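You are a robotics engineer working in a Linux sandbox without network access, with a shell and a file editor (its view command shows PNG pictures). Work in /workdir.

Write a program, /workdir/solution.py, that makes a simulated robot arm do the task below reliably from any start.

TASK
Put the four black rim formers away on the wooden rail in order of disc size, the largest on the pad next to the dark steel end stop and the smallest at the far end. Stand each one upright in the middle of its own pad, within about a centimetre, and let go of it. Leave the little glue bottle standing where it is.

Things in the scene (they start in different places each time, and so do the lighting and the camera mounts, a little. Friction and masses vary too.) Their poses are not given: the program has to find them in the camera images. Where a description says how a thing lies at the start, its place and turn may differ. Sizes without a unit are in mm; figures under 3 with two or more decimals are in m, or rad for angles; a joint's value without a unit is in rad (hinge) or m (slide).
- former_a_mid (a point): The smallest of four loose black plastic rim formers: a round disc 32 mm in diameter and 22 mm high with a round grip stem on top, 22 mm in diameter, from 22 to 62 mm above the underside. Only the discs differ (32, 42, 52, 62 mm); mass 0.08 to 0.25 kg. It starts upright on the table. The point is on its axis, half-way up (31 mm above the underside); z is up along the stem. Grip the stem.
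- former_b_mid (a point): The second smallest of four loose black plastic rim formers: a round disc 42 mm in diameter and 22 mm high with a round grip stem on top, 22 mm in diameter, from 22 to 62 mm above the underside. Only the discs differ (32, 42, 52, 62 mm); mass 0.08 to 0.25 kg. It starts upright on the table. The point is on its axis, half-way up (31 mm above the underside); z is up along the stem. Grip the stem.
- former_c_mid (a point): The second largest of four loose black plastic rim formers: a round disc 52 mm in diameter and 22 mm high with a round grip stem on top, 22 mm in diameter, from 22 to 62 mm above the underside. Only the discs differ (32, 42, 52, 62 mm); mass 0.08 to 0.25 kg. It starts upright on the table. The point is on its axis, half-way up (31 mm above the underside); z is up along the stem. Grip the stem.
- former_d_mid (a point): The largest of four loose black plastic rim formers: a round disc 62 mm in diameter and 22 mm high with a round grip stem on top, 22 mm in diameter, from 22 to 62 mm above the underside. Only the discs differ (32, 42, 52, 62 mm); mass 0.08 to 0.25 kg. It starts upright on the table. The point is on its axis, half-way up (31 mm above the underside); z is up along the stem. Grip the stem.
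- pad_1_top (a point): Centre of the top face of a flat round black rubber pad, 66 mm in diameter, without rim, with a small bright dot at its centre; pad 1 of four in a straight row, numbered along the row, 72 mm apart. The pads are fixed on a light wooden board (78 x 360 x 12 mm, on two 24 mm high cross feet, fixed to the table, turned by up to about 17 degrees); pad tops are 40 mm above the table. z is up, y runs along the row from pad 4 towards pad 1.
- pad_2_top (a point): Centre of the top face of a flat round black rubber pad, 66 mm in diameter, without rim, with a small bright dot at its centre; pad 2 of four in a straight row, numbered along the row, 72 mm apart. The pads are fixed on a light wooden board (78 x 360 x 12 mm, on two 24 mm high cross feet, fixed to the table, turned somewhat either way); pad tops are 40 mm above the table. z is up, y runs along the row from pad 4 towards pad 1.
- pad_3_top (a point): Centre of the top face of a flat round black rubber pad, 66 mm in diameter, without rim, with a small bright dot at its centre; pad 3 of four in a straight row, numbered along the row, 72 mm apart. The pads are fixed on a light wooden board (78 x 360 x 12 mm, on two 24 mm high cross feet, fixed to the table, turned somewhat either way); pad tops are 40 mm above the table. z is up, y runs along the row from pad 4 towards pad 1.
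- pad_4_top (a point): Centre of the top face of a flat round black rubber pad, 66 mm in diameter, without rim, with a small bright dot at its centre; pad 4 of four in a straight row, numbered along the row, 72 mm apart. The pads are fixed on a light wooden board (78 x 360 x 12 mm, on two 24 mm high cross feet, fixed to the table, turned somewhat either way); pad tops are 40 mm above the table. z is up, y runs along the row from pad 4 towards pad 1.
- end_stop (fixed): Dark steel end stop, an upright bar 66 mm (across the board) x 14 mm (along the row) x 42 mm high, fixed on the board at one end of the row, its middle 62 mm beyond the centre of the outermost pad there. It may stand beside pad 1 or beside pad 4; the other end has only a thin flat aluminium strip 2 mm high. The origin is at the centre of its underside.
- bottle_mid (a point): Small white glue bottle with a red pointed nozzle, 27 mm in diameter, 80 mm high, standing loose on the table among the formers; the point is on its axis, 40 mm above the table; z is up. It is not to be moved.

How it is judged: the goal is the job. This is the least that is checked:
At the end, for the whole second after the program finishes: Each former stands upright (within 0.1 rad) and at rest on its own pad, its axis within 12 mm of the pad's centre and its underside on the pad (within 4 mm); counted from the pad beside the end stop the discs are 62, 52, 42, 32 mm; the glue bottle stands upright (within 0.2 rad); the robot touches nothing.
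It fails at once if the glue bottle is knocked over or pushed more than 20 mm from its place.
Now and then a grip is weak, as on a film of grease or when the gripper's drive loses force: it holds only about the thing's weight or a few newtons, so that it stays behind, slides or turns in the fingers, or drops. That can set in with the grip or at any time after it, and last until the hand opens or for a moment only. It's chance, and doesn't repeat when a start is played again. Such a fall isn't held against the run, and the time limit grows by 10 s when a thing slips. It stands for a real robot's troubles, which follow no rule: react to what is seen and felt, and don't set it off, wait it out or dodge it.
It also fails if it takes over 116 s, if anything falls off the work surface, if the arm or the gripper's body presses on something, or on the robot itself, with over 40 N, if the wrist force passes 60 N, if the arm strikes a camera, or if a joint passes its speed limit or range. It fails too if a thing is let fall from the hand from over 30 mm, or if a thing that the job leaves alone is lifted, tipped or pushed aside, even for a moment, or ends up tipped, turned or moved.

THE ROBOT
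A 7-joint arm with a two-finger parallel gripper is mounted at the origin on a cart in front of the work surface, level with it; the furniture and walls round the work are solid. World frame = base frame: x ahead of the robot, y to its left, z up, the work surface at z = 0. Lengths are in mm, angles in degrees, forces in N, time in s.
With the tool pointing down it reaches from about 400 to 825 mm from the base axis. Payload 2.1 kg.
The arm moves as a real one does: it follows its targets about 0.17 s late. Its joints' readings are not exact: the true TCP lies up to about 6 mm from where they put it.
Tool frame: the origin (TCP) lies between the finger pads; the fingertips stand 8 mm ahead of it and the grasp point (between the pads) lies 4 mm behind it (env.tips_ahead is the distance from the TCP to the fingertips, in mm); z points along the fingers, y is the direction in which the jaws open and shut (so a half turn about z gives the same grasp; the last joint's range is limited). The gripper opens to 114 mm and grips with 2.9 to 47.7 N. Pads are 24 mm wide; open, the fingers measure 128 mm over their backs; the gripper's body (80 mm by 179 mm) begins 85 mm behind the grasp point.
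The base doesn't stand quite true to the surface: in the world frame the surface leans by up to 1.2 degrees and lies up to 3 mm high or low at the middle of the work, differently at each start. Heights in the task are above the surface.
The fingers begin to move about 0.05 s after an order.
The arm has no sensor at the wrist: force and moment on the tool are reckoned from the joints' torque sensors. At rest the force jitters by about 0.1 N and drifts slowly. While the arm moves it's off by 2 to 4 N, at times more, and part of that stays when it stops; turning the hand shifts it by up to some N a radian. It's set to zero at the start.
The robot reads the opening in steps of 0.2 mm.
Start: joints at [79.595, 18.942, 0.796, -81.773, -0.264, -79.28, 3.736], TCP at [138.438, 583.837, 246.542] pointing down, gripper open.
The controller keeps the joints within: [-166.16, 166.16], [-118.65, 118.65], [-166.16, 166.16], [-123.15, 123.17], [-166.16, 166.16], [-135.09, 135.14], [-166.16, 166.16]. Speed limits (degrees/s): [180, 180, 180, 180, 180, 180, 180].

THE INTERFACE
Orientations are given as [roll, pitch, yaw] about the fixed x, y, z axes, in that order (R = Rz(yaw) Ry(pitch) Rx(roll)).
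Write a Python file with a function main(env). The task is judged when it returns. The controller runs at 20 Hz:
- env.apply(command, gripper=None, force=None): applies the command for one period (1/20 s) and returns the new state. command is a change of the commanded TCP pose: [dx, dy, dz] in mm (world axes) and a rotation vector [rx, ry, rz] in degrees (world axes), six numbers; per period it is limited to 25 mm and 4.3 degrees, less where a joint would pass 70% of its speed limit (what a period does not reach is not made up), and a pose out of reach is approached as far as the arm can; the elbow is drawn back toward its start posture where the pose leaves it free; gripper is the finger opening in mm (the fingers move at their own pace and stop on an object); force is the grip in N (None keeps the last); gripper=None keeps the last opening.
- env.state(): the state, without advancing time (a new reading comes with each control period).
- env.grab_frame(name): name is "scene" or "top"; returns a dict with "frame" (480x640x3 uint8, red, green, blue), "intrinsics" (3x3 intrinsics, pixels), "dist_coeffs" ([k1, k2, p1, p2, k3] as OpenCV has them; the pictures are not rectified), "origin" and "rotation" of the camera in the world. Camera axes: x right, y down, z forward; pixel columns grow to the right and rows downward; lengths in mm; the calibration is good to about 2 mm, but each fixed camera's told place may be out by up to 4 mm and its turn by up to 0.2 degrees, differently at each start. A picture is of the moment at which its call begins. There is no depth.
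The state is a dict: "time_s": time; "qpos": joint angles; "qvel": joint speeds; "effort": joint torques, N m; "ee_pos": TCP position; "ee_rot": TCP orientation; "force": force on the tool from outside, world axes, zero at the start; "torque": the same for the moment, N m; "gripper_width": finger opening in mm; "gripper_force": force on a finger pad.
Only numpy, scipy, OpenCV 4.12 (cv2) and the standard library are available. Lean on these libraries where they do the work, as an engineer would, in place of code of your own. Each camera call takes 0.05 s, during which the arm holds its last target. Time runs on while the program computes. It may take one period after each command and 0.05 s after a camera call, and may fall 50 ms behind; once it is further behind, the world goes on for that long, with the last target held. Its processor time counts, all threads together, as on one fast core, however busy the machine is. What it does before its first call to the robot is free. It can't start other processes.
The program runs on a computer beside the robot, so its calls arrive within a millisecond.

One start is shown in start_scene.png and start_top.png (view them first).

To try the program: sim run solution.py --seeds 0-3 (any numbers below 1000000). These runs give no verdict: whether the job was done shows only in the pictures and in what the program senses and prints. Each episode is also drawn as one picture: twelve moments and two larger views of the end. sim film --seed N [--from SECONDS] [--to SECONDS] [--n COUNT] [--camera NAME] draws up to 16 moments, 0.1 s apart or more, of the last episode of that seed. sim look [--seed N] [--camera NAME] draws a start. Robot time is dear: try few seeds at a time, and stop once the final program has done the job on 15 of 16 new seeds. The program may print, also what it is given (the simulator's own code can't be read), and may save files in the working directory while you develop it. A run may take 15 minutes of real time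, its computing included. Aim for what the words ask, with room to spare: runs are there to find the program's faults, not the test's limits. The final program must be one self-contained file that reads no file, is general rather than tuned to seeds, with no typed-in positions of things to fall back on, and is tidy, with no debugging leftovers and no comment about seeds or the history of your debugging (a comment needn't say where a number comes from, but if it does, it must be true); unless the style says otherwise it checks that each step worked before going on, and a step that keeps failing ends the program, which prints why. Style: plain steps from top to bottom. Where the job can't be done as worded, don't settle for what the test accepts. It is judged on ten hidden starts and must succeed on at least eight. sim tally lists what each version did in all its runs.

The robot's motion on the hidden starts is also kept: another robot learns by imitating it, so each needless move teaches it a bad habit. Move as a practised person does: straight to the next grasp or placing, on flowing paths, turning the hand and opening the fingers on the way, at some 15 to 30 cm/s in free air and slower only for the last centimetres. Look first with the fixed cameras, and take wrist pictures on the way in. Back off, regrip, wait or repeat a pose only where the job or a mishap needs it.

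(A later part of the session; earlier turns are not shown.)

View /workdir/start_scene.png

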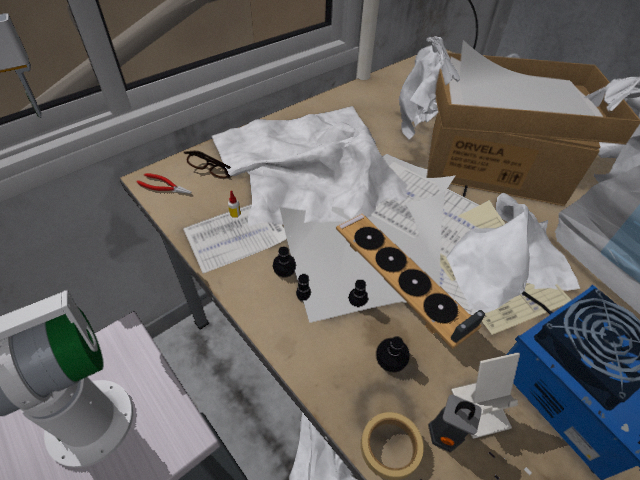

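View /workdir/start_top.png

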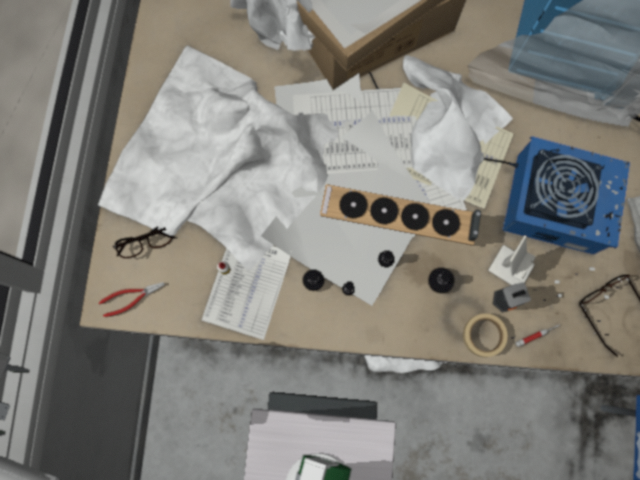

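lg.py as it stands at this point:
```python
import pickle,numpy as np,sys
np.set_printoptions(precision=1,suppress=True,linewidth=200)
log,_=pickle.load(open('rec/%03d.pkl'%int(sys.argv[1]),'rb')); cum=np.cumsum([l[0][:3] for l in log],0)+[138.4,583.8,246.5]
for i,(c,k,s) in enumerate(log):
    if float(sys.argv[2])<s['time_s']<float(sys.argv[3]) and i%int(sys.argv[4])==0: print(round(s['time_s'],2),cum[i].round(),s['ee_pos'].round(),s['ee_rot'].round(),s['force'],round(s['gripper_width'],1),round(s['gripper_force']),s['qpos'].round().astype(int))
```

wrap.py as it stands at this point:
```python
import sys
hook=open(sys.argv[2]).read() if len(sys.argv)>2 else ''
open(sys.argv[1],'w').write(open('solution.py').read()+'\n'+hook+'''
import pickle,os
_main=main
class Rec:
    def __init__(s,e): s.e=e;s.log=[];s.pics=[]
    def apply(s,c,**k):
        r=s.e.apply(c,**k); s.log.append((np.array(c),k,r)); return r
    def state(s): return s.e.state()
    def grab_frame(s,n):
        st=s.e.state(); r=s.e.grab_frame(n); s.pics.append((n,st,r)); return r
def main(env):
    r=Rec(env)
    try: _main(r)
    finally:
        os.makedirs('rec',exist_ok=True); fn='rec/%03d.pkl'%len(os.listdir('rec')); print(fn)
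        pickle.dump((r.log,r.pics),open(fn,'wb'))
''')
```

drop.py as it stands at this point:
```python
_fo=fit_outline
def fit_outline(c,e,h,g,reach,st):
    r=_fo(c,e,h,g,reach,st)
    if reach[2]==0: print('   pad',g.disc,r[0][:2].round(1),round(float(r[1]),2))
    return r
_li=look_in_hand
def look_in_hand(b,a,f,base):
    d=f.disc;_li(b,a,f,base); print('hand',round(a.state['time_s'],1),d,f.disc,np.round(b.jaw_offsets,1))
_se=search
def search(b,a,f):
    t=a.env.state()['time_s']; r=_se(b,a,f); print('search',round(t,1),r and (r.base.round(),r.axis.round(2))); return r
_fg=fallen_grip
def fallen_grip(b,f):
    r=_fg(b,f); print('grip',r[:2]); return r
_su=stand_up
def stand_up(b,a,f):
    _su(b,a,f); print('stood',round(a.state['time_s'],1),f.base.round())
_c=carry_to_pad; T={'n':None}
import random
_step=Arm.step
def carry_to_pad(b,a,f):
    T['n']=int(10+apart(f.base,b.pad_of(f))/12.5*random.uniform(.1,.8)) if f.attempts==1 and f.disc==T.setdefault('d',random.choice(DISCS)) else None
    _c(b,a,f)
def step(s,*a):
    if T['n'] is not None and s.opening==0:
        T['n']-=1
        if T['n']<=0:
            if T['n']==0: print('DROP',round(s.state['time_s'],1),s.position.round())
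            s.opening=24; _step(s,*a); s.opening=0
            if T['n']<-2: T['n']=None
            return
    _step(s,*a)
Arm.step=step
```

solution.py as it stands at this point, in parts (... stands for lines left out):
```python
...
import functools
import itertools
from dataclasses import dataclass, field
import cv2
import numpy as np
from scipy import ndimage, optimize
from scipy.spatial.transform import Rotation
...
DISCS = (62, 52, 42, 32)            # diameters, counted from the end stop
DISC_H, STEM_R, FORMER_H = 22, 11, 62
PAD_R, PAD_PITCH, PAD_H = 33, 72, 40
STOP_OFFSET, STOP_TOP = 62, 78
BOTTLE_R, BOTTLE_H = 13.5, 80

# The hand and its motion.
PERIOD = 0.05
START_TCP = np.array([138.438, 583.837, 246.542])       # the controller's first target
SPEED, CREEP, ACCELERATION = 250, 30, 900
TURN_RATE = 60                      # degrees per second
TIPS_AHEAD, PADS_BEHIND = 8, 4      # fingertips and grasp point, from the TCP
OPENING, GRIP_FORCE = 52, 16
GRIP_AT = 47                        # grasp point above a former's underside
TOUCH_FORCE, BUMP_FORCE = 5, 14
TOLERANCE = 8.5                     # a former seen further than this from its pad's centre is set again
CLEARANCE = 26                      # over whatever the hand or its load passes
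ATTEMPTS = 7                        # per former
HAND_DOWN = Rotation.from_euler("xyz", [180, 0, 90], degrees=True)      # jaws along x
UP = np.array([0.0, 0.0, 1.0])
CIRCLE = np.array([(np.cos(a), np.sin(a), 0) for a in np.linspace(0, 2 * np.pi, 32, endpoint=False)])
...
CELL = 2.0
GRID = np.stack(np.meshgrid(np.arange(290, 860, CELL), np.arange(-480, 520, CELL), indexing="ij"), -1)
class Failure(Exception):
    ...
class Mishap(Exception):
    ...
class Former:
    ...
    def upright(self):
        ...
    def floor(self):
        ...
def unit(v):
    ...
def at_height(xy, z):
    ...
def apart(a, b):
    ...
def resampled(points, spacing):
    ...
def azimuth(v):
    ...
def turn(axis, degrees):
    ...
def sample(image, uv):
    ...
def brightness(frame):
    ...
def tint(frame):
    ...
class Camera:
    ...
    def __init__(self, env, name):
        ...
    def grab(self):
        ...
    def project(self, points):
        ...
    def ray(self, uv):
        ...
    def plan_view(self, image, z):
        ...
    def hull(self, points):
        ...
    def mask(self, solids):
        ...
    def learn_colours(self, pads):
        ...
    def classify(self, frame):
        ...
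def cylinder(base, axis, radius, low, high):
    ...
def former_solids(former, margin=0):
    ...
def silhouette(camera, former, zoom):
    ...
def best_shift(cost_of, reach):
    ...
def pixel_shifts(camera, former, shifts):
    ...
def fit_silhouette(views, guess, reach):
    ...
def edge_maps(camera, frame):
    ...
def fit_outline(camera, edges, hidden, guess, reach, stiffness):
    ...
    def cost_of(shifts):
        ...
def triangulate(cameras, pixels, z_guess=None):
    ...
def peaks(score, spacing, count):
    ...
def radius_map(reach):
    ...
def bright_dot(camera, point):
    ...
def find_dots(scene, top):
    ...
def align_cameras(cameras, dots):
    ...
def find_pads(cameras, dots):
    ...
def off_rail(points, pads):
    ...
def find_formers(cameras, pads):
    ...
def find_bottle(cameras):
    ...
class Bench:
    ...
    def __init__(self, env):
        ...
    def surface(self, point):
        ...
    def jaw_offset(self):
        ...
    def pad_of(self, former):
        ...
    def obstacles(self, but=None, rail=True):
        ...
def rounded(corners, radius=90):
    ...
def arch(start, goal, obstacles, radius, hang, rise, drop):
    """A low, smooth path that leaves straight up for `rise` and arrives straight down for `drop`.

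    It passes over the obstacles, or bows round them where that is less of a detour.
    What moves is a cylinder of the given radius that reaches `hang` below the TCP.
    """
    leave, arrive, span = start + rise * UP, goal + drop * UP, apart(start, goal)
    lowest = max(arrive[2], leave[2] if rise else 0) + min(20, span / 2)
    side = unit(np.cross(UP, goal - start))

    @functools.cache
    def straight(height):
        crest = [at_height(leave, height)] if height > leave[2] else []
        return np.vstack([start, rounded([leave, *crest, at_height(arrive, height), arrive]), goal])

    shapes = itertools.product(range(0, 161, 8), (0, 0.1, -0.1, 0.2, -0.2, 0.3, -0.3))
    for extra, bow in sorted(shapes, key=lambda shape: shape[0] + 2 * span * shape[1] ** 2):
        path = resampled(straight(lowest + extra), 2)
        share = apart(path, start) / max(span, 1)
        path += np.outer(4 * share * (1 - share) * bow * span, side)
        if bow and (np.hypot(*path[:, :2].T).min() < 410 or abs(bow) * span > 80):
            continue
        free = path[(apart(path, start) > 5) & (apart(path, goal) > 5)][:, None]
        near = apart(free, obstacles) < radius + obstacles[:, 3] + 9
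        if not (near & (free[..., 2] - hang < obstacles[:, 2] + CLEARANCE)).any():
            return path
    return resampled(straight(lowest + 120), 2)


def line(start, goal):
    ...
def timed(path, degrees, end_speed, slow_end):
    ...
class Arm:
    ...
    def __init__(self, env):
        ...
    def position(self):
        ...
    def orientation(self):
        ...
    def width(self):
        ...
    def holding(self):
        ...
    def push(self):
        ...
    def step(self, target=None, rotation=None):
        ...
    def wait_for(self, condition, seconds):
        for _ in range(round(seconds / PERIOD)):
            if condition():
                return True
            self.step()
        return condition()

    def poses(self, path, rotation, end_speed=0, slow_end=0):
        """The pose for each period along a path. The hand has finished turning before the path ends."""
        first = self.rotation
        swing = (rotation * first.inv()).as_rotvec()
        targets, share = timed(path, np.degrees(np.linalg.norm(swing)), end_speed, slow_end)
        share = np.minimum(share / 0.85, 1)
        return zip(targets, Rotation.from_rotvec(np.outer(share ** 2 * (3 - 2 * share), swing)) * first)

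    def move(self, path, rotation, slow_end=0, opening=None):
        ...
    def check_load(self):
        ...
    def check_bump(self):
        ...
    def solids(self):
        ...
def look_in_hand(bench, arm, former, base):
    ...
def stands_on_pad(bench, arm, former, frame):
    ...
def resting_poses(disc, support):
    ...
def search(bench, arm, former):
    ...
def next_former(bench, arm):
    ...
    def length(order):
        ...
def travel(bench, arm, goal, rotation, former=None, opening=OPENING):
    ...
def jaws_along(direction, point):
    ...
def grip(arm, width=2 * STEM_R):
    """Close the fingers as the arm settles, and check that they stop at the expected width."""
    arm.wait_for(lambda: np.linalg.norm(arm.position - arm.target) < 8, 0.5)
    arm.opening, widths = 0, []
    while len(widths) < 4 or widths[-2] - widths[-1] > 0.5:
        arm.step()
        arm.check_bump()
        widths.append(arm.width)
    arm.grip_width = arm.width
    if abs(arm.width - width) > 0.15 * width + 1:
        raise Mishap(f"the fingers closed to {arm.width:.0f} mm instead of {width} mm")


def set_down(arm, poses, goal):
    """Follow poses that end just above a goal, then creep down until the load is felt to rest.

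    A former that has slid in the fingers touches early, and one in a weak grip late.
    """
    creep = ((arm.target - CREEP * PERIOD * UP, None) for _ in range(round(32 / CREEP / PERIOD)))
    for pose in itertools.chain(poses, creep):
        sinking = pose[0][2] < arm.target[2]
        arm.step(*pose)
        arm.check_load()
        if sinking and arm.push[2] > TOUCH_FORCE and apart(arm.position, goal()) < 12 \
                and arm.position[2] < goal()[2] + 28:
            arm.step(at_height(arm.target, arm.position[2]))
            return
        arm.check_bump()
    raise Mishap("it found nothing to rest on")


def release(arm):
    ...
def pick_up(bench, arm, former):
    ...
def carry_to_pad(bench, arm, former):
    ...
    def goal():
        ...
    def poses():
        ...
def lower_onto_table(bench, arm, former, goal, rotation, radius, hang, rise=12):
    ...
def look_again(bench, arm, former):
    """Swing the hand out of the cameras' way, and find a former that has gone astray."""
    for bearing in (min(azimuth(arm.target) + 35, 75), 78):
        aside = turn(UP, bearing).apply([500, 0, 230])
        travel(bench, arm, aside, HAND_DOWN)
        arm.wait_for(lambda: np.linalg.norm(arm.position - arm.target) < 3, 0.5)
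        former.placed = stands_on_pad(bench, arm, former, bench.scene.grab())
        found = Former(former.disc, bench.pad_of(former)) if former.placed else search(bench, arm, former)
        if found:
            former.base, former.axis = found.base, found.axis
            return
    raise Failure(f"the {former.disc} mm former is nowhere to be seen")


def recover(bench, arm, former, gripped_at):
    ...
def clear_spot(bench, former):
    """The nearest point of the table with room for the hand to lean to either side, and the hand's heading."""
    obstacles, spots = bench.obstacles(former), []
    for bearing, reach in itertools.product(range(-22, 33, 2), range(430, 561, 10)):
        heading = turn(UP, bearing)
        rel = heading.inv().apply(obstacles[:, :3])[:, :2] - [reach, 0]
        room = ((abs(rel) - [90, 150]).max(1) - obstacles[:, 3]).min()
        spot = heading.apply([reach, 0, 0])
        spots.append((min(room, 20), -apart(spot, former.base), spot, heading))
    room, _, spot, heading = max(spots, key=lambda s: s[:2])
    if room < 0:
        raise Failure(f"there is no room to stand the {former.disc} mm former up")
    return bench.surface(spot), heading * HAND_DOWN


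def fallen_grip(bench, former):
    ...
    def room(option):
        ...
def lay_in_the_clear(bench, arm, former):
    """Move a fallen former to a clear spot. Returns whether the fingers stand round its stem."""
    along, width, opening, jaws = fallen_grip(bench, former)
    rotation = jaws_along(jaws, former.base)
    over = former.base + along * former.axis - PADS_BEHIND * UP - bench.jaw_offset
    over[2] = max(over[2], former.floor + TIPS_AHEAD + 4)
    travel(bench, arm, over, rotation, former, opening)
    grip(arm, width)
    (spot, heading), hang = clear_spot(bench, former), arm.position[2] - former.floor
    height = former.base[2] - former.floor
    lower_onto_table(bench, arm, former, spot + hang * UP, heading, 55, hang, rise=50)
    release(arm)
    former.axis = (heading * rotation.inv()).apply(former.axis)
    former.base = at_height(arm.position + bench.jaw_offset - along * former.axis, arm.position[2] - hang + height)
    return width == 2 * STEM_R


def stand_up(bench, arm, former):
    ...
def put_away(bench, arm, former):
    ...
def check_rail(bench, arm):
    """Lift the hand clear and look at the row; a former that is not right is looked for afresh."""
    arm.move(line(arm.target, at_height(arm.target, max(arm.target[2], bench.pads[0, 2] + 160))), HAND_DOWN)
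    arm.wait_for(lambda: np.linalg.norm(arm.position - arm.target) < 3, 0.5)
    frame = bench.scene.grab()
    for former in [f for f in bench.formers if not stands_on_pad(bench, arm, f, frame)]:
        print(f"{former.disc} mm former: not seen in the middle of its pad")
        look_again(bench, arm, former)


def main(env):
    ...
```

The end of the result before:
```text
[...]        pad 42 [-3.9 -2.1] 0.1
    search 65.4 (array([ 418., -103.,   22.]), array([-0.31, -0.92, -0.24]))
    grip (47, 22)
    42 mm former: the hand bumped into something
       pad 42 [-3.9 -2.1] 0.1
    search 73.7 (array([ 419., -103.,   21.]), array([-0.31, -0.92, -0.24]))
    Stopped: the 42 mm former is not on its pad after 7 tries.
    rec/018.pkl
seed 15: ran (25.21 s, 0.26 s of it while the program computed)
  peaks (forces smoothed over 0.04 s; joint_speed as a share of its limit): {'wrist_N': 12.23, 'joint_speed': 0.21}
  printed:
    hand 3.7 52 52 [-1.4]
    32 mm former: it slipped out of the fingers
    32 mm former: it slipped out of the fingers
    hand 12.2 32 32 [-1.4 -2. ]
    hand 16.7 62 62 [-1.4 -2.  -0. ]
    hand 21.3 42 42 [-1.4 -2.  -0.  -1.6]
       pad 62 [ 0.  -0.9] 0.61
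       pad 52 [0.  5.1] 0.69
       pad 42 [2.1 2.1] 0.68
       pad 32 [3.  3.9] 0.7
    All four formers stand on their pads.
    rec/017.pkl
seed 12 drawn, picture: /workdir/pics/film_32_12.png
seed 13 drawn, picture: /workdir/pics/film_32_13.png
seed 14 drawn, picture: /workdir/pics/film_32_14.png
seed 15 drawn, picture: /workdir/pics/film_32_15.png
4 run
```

```bash
cd /workdir; python3 lg.py 18 33 37.5 2; echo; python3 lg.py 17 8.2 12.3 2; sim film --seed 14 --from 34.5 --to 37.5 --n 8
```

```text
33.06 [417. -93. 111.] [428. -61. 130.] [180.  -0.  80.] [ 1.1  1.8 -0.8] 52.0 0 [   5    6   -8 -114    1  -60  -84]
33.16 [ 411. -113.   98.] [422. -81. 118.] [180.  -0.  78.] [ 0.1  1.2 -1.1] 52.0 0 [   3    7  -10 -115    1  -58  -85]
33.26 [ 406. -131.   83.] [ 416. -102.  105.] [180.  -0.  77.] [0.  1.1 0.5] 52.0 0 [   1    8  -11 -116    2  -56  -87]
33.36 [ 404. -139.   71.] [ 410. -120.   92.] [180.  -0.  75.] [-1.   0.1 -1.3] 52.0 0 [   0    9  -12 -117    2  -54  -89]
33.46 [ 403. -140.   64.] [ 406. -132.   79.] [180.  -0.  74.] [ 0.2  0.3 -0.3] 52.0 0 [  -1   10  -13 -118    3  -53  -89]
33.56 [ 403. -140.   58.] [ 404. -137.   69.] [180.  -0.  72.] [-0.8  0.3 -0.8] 52.0 0 [  -2   11  -13 -118    3  -51  -89]
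33.66 [ 403. -140.   52.] [ 404. -139.   62.] [180.  -0.  71.] [0.2 0.6 0.7] 52.0 0 [  -2   12  -13 -118    4  -50  -88]
33.76 [ 403. -140.   46.] [ 404. -139.   56.] [180.  -0.  70.] [0.3 0.9 0.4] 52.0 0 [  -2   12  -13 -119    4  -49  -88]
33.86 [ 403. -140.   40.] [ 404. -140.   50.] [180.  -0.  69.] [-0.7 -0.1  0.5] 52.0 0 [  -2   13  -14 -119    4  -48  -87]
33.96 [ 403. -140.   34.] [ 403. -140.   44.] [180.  -0.  68.] [-1.5  0.3  0.3] 52.0 0 [  -2   13  -14 -119    4  -47  -87]
34.06 [ 403. -140.   29.] [ 403. -140.   38.] [180.  -0.  68.] [0.2 0.5 2.2] 52.0 0 [  -2   14  -14 -119    5  -47  -86]
34.16 [ 403. -140.   23.] [ 404. -140.   32.] [180.  -0.  68.] [-0.3  0.2  0.1] 52.0 0 [  -2   15  -14 -120    5  -46  -86]
34.26 [ 403. -140.   17.] [ 404. -140.   26.] [180.  -0.  67.] [0.2 0.8 0.3] 52.0 0 [  -2   15  -14 -120    5  -45  -86]
34.36 [ 403. -140.   11.] [ 404. -140.   20.] [180.  -0.  67.] [0.6 0.5 0.4] 52.0 0 [  -2   16  -14 -120    5  -44  -86]
34.46 [ 403. -140.    7.] [ 404. -139.   14.] [180.  -0.  67.] [1.1 1.4 0.4] 52.0 0 [  -2   17  -14 -120    6  -43  -87]
34.56 [ 403. -140.    7.] [ 404. -139.   10.] [180.  -0.  67.] [-0.1  0.1  0.1] 49.2 0 [  -2   17  -14 -121    6  -43  -87]
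34.66 [ 403. -140.    7.] [ 405. -140.    9.] [180.  -0.  67.] [1.4 0.8 6.2] 37.3 3 [  -2   17  -14 -121    6  -42  -87]
34.76 [ 403. -140.    7.] [ 405. -140.    9.] [179.  -0.  67.] [ 2.6 -0.7  5.2] 24.3 2 [  -2   17  -14 -121    6  -42  -87]
34.86 [ 403. -140.    7.] [ 405. -140.    9.] [179.  -0.  67.] [ 1.4 -0.4  9.4] 21.6 19 [  -2   17  -14 -121    6  -42  -87]
34.96 [ 403. -140.   11.] [ 405. -140.    9.] [179.  -0.  67.] [ 1.6 -0.2 10.1] 21.6 19 [  -2   17  -14 -121    6  -42  -87]
35.06 [ 403. -140.   24.] [ 403. -140.    9.] [180.  -0.  67.] [ 1.8 -0.5 -1.5] 21.6 16 [  -2   17  -14 -121    6  -43  -87]
35.16 [ 403. -140.   43.] [ 397. -138.   15.] [-179.    0.   68.] [-1.4  0.1 -2.4] 21.6 16 [  -2   16  -14 -121    6  -44  -87]
35.26 [ 403. -140.   56.] [ 400. -139.   30.] [-180.   -0.   68.] [-0.1  0.1 -2.6] 21.6 16 [  -1   15  -14 -120    5  -46  -87]
35.36 [ 404. -144.   60.] [ 402. -140.   45.] [180.  -0.  68.] [ 0.2 -0.6 -1.7] 21.6 16 [  -1   13  -14 -119    5  -48  -87]
35.46 [ 404. -146.   52.] [ 402. -140.   53.] [180.  -0.  69.] [-0.7  0.1 -1.1] 21.6 16 [  -1   13  -15 -119    4  -49  -87]
35.56 [ 404. -147.   36.] [ 404. -143.   53.] [180.  -0.  70.] [-0.9  0.4 -0.9] 21.6 16 [  -1   13  -15 -118    4  -49  -88]
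35.66 [ 404. -147.   25.] [ 406. -146.   45.] [179.  -0.  70.] [0.8 0.5 0.2] 21.6 16 [  -2   14  -15 -119    5  -47  -89]
35.76 [ 404. -147.   21.] [ 405. -149.   33.] [179.  -0.  70.] [-0.6  0.5 -1.6] 21.6 16 [  -2   15  -15 -119    5  -46  -90]
35.86 [ 404. -147.   18.] [ 404. -148.   25.] [180.  -0.  70.] [-1.9 -0.  -0.9] 21.6 16 [  -2   16  -14 -119    6  -45  -90]
35.96 [ 404. -147.   15.] [ 404. -148.   20.] [180.  -0.  70.] [ 0.7  0.8 -1. ] 21.6 16 [  -2   16  -14 -120    6  -44  -90]
36.06 [ 404. -147.   12.] [ 404. -148.   17.] [180.  -0.  70.] [ 0.1  1.2 -0.7] 21.6 16 [  -2   17  -14 -120    6  -44  -90]
36.16 [ 404. -147.    9.] [ 404. -147.   14.] [180.  -0.  70.] [ 0.2  1.5 -0.2] 21.6 16 [  -2   17  -14 -120    6  -43  -91]
36.26 [ 404. -147.    6.] [ 404. -147.   11.] [180.  -0.  70.] [ 0.   0.8 -0.9] 21.6 16 [  -2   17  -14 -120    6  -43  -91]
36.36 [ 404. -147.    3.] [ 404. -147.    9.] [180.  -0.  70.] [-1.4  2.  14.3] 21.6 23 [  -3   18  -14 -120    6  -43  -91]
36.46 [ 404. -147.    9.] [ 404. -147.    9.] [180.   0.  70.] [-3.7  2.7 22.4] 21.6 29 [  -2   18  -14 -120    6  -43  -91]
36.56 [ 404. -147.    9.] [ 400. -146.    9.] [-180.   -0.   70.] [-9.2  4.4 22.4] 29.8 11 [  -2   18  -14 -120    6  -43  -91]
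36.66 [ 396. -144.   12.] [ 395. -144.    9.] [-179.   -0.   70.] [-16.4   8.8  29.4] 42.6 15 [  -2   17  -15 -120    7  -44  -91]
36.76 [ 396. -144.   12.] [ 391. -143.    9.] [-179.   -0.   70.] [-9.3  3.4 10.3] 50.4 6 [  -2   17  -15 -121    7  -44  -91]
36.86 [ 396. -144.   12.] [ 398. -145.   10.] [180.  -0.  70.] [ 2.1 -0.5  0.2] 51.4 0 [  -2   17  -15 -121    6  -42  -91]
36.96 [ 396. -144.   12.] [ 395. -144.   11.] [-180.   -0.   70.] [ 0.4  0.6 -0.3] 51.6 0 [  -2   17  -15 -121    6  -43  -91]
37.06 [ 396. -144.   12.] [ 397. -145.   11.] [180.  -0.  70.] [ 0.2  0.2 -0.8] 51.6 0 [  -2   17  -15 -121    6  -43  -91]
37.16 [ 396. -144.   12.] [ 397. -145.   12.] [180.  -0.  70.] [ 0.5  0.1 -0.3] 51.6 0 [  -2   17  -15 -121    6  -43  -91]
37.26 [ 396. -144.   12.] [ 397. -144.   12.] [180.  -0.  70.] [ 0.5  0.1 -0.1] 60.0 0 [  -1   17  -15 -121    6  -43  -91]
37.36 [ 396. -144.   14.] [ 396. -144.   12.] [180.  -0.  70.] [ 0.5 -0.1 -0.4] 69.8 0 [  -1   17  -15 -121    6  -43  -91]
37.46 [ 396. -144.   23.] [ 396. -144.   13.] [180.  -0.  70.] [ 1.3  0.  -0.8] 71.4 0 [  -1   16  -15 -121    6  -43  -91]

8.26 [428. 135.  48.] [429. 136.  51.] [180.  -0.  90.] [-0.8  0.7  3. ] 49.2 0 [  26   13   -4 -117    1  -49  -69]
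8.36 [428. 135.  48.] [429. 136.  50.] [180.  -0.  90.] [-0.7  0.4  2.2] 37.3 0 [  26   13   -4 -118    2  -49  -69]
8.46 [428. 135.  48.] [428. 135.  49.] [180.  -0.  90.] [-1.   0.1  2. ] 24.1 0 [  26   13   -4 -118    2  -49  -69]
8.56 [428. 135.  48.] [428. 135.  49.] [180.  -0.  90.] [-0.8  0.1  4.7] 21.6 16 [  26   13   -4 -118    2  -49  -69]
8.66 [428. 135.  53.] [428. 135.  49.] [180.  -0.  90.] [-0.7  0.1  2.9] 21.6 16 [  26   13   -4 -118    2  -49  -69]
8.76 [428. 135.  66.] [428. 135.  49.] [180.  -0.  90.] [0.2 0.5 0.2] 21.8 4 [  26   13   -4 -118    2  -49  -69]
8.86 [430. 132.  87.] [425. 134.  57.] [-180.   -0.   90.] [-1.8  0.5 -0.8] 21.8 4 [  26   13   -5 -117    2  -50  -69]
8.96 [435. 124. 106.] [426. 132.  74.] [-180.   -0.   90.] [-1.6  0.2  0.1] 12.2 0 [  26   11   -5 -116    1  -53  -69]
9.06 [430. 133.  85.] [431. 130.  88.] [180.  -0.  90.] [-2.   0.2  2.7] 7.1 0 [  26   10   -5 -115    1  -54  -70]
9.16 [430. 133.  85.] [430. 130.  88.] [180.  -0.  90.] [-0.8 -0.4  2. ] 19.0 0 [  26   10   -5 -115    1  -54  -70]
9.26 [430. 133.  85.] [431. 132.  87.] [180.  -0.  90.] [-0.9 -0.4  1.5] 32.2 0 [  26   10   -5 -115    1  -54  -69]
9.36 [430. 133.  81.] [432. 133.  86.] [179.  -0.  90.] [-1.4  0.1  0.5] 43.7 0 [  26   10   -5 -115    1  -54  -69]
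9.46 [429. 134.  70.] [432. 133.  83.] [179.  -0.  90.] [-2.   0.1  2.2] 51.0 0 [  26   11   -5 -115    1  -53  -69]
9.56 [428. 134.  56.] [431. 133.  75.] [180.  -0.  90.] [-1.   0.3  1.7] 51.8 0 [  26   11   -5 -116    1  -52  -69]
9.66 [428. 135.  49.] [429. 134.  64.] [180.  -0.  90.] [-1.8  0.3  0.6] 52.0 0 [  26   12   -5 -117    2  -51  -69]
9.76 [428. 135.  48.] [428. 134.  55.] [180.  -0.  90.] [-1.8 -0.3  1.4] 52.0 0 [  26   13   -5 -117    2  -50  -69]
9.86 [428. 135.  48.] [428. 135.  50.] [180.  -0.  90.] [-2.1  0.6  1.7] 49.2 0 [  26   13   -5 -117    2  -49  -69]
9.96 [428. 135.  48.] [428. 135.  49.] [180.  -0.  90.] [-1.4  0.4  1.7] 37.3 0 [  26   13   -5 -117    2  -49  -69]
10.06 [428. 135.  48.] [427. 135.  49.] [180.  -0.  90.] [-1.2  1.1  2.6] 24.1 0 [  26   14   -5 -117    2  -49  -69]
10.16 [428. 135.  48.] [426. 135.  48.] [-180.   -0.   90.] [-2.1  1.3  3.7] 21.6 16 [  26   14   -5 -118    2  -49  -69]
10.26 [428. 135.  53.] [427. 135.  48.] [180.  -0.  90.] [-1.4  0.9  1.9] 21.6 16 [  26   14   -5 -118    2  -49  -69]
10.36 [428. 135.  66.] [427. 135.  49.] [180.  -0.  90.] [-1.   1.  -0.1] 21.8 2 [  27   13   -5 -118    2  -49  -69]
10.46 [430. 132.  88.] [426. 135.  58.] [180.  -0.  90.] [-0.9 -0.4 -0.7] 21.8 2 [  27   13   -5 -117    2  -50  -69]
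10.56 [435. 124. 106.] [426. 133.  74.] [-180.   -0.   90.] [-1.2  1.2 -0.3] 11.8 0 [  27   11   -5 -116    2  -53  -70]
10.66 [428. 133.  85.] [431. 130.  89.] [180.  -0.  90.] [-1.8  0.2  1.9] 7.1 0 [  26   10   -5 -115    1  -54  -70]
10.76 [428. 133.  85.] [430. 130.  88.] [180.  -0.  90.] [-1.2  0.8  0.7] 18.8 0 [  26   10   -5 -115    1  -54  -70]
10.86 [428. 133.  85.] [429. 132.  87.] [180.  -0.  90.] [-1.5  0.2  0.5] 32.0 0 [  27   10   -5 -115    1  -54  -70]
10.96 [428. 133.  81.] [429. 133.  86.] [180.  -0.  90.] [-2.2  0.3  1.6] 43.7 0 [  27   10   -5 -115    1  -54  -69]
11.06 [428. 133.  70.] [429. 133.  84.] [180.  -0.  90.] [-2.3  0.2  1.7] 50.8 0 [  27   11   -5 -116    1  -53  -69]
11.16 [428. 134.  56.] [429. 133.  76.] [180.  -0.  90.] [-1.5 -0.1  2.3] 51.8 0 [  27   11   -5 -116    1  -52  -69]
11.26 [428. 135.  49.] [428. 134.  64.] [180.  -0.  90.] [-1.3  0.   2.3] 52.0 0 [  27   12   -5 -117    2  -51  -69]
11.36 [428. 135.  48.] [428. 134.  55.] [180.  -0.  90.] [-1.  -1.   0.6] 52.0 0 [  27   13   -5 -117    2  -50  -69]
11.46 [428. 135.  48.] [428. 135.  50.] [180.  -0.  90.] [-0.6 -0.7  1.3] 49.2 0 [  27   13   -5 -117    2  -49  -69]
11.56 [428. 135.  48.] [428. 135.  49.] [180.  -0.  90.] [-1.1 -0.1  1.4] 37.3 0 [  27   14   -5 -117    2  -49  -70]
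11.66 [428. 135.  48.] [428. 135.  49.] [180.  -0.  90.] [-1.  -0.1  2.1] 24.1 0 [  27   14   -5 -117    2  -49  -70]
11.76 [428. 135.  48.] [427. 135.  48.] [180.  -0.  90.] [-1.3 -0.3  2.4] 21.6 16 [  27   14   -5 -117    2  -49  -70]
11.86 [428. 135.  53.] [427. 135.  48.] [180.  -0.  90.] [-1.4 -0.5  2.5] 21.6 16 [  27   14   -5 -117    2  -49  -69]
11.96 [428. 135.  66.] [427. 135.  49.] [180.  -0.  90.] [-1.1 -0.1 -0.9] 21.6 16 [  27   14   -5 -117    2  -49  -69]
12.06 [430. 132.  88.] [425. 135.  58.] [-180.   -0.   90.] [-1.6  0.8 -1.7] 21.6 16 [  27   13   -5 -117    2  -50  -69]
12.16 [435. 124. 106.] [426. 133.  74.] [-180.   -0.   90.] [-0.5 -0.2 -0.9] 21.6 16 [  27   11   -5 -116    2  -53  -70]
picture: /workdir/pics/part_3_14.png
```

```bash
cd /workdir; python3 - <<'E'
s=open('/workdir/solution.py').read()
def rep(a,b):
    global s
    assert s.count(a)==1,(a,s.count(a)); s=s.replace(a,b)
rep("    side = unit(np.cross(UP, goal - start))\n","    side = unit(np.cross(UP, goal - start))\n    inmost = min(INNER_REACH, np.hypot(*start[:2]) - 5, np.hypot(*goal[:2]) - 5)\n")
rep("if bow and (np.hypot(*path[:, :2].T).min() < 410 or abs(bow) * span > 80):","if np.hypot(*path[:, :2].T).min() < inmost or abs(bow) * span > 140:")
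rep("shape[0] + 2 * span","shape[0] + 3 * span")
rep("TIPS_AHEAD, PADS_BEHIND =","INNER_REACH = 415\nTIPS_AHEAD, PADS_BEHIND =")
rep("    arm.wait_for(lambda: np.linalg.norm(arm.position - arm.target) < 8, 0.5)\n    arm.opening, widths","    arm.settle(8)\n    arm.opening, widths")
s=s.replace("arm.wait_for(lambda: np.linalg.norm(arm.position - arm.target) < 3, 0.5)","arm.settle(3)")
rep("    def poses(self,",'''    def settle(self, within):
        """Wait for the arm to catch up with its target; if it cannot, take its place as the target."""
        if not self.wait_for(lambda: np.linalg.norm(self.position - self.target) < within, 0.6):
            self.target = self.position

    def poses(self,''')
rep("arm.step(at_height(arm.target, arm.position[2]))\n            return","arm.step(at_height(arm.target, arm.position[2] + 1))\n            return")
rep('''    over[2] = max(over[2], former.floor + TIPS_AHEAD + 4)
    travel(bench, arm, over, rotation, former, opening)
    grip(arm, width)
    (spot, heading), hang = clear_spot(bench, former), arm.position[2] - former.floor
    height = former.base[2] - former.floor
''','''    floor, height = former.floor, former.base[2] - former.floor
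    travel(bench, arm, over + 12 * UP, rotation, former, opening)

    # Creep a little further than needed: if the fingertips meet the floor, its true height is known.
    while arm.position[2] > over[2] - 3 and arm.target[2] > over[2] - 12 and arm.push[2] < TOUCH_FORCE:
        arm.step(arm.target - CREEP * PERIOD * UP)
    if arm.push[2] >= TOUCH_FORCE:
        floor = arm.position[2] - TIPS_AHEAD
    arm.step(at_height(over, max(arm.position[2] + 3, floor + TIPS_AHEAD + 5)))
    arm.settle(2)
    grip(arm, width)

    (spot, heading), hang = clear_spot(bench, former), arm.position[2] - floor
''')
rep("range(430, 561, 10)","range(440, 561, 10)")
open('/workdir/solution.py','w').write(s)
E
sed -i "s/random.choice(DISCS)/random.choice((32,42))/; s/random.uniform(.1,.8)/random.uniform(.2,.6)/" drop.py
python3 wrap.py dev.py drop.py && sim run dev.py --seeds 14,16,17,18
```

```text
seed 14: ran (56.88 s, 1.27 s of it while the program computed)
  peaks (forces smoothed over 0.04 s; joint_speed as a share of its limit): {'wrist_N': 21.68, 'joint_speed': 0.54}
  printed:
    hand 3.8 52 52 [-1.4]
    hand 8.8 62 62 [-1.4  2. ]
    hand 13.2 32 32 [-1.4  2.   0.3]
    DROP 13.9 [536. -80. 122.]
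    32 mm former: it slipped out of the fingers
       pad 32 [ 1.7 -3.9] 0.05
    search 17.1 (array([548., -94.,  18.]), array([ 0.  ,  0.99, -0.12]))
    hand 20.4 42 42 [-1.4  2.   0.3]
    grip (31.0, 62)
       pad 32 [ 1.7 -3.9] 0.04
    search 31.2 (array([ 450., -140.,   14.]), array([-0.94,  0.31, -0.12]))
    grip (47, 22)
    stood 46.8 [ 417. -138.    3.]
       pad 32 [ 1.7 -3.9] 0.05
    search 49.0 (array([ 421., -129.,   -4.]), array([0., 0., 1.]))
       pad 62 [0.9 0. ] 0.68
       pad 52 [3.  1.3] 0.64
       pad 42 [3. 0.] 0.67
       pad 32 [3.9 0.9] 0.65
    All four formers stand on their pads.
    rec/021.pkl
seed 16: ran (54.33 s, 1.13 s of it while the program computed)
  peaks (forces smoothed over 0.04 s; joint_speed as a share of its limit): {'wrist_N': 19.94, 'joint_speed': 0.48}
  printed:
    hand 3.8 32 32 [2.]
    DROP 4.7 [554.  95. 134.]
    32 mm former: it slipped out of the fingers
       pad 32 [-4.7 -1.7] 0.02
    search 7.7 (array([587.,  29.,  18.]), array([ 0.6 , -0.79, -0.12]))
    hand 10.3 62 62 [2.  0.1]
    hand 14.8 42 42 [2.  0.1 0.9]
    hand 19.2 52 52 [2.  0.1 0.9 2.9]
    grip (11.0, 32)
       pad 32 [ -5.1 -11.1] 0.06
    search 30.2 (array([465., 142.,  14.]), array([ 0.07, -1.  ,  0.  ]))
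    grip (47, 22)
    stood 43.5 [469. 152.   2.]
       pad 32 [-4.7 -1.7] 0.02
    search 45.8 (array([466., 158.,  -0.]), array([0., 0., 1.]))
       pad 62 [0.9 0.9] 0.66
       pad 52 [-2.1  0. ] 0.7
       pad 42 [0.9 0.9] 0.67
       pad 32 [0.9 0.9] 0.7
    All four formers stand on their pads.
    rec/022.pkl
seed 17: ran (24.27 s, 0.27 s of it while the program computed)
  peaks (forces smoothed over 0.04 s; joint_speed as a share of its limit): {'wrist_N': 10.67, 'joint_speed': 0.22}
  printed:
    32 mm former: it slipped out of the fingers
    hand 5.6 32 32 [-1.4]
    hand 10.8 52 52 [-1.4 -1.7]
    hand 16.0 62 62 [-1.4 -1.7  1.2]
    hand 20.4 42 42 [-1.4 -1.7  1.2 -0.6]
       pad 62 [0.  0.9] 0.71
       pad 52 [2.1 2.1] 0.71
       pad 42 [0.9 0.9] 0.75
       pad 32 [-0.9  0. ] 0.72
    All four formers stand on their pads.
    rec/019.pkl
seed 18: ran (28.84 s, 0.49 s of it while the program computed)
  peaks (forces smoothed over 0.04 s; joint_speed as a share of its limit): {'wrist_N': 9.93, 'joint_speed': 0.2}
  printed:
    hand 3.6 52 52 [-0.6]
    hand 8.3 42 42 [-0.6  4.1]
    hand 12.8 62 62 [-0.6  4.1  2.1]
    hand 17.1 32 32 [-0.6  4.1  2.1  4.3]
    DROP 17.6 [ 414. -125.  125.]
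    32 mm former: it slipped out of the fingers
       pad 32 [-0.9 -0.9] 0.01
    search 20.4 (array([440., -85.,  -6.]), array([0., 0., 1.]))
       pad 62 [4.7 1.7] 0.69
       pad 52 [5.1 3. ] 0.72
       pad 42 [3. 0.] 0.7
       pad 32 [1.7 0. ] 0.59
    All four formers stand on their pads.
    rec/020.pkl
seed 14 drawn, picture: /workdir/pics/film_36_14.png
seed 16 drawn, picture: /workdir/pics/film_36_16.png
seed 17 drawn, picture: /workdir/pics/film_36_17.png
seed 18 drawn, picture: /workdir/pics/film_36_18.png
4 run
```

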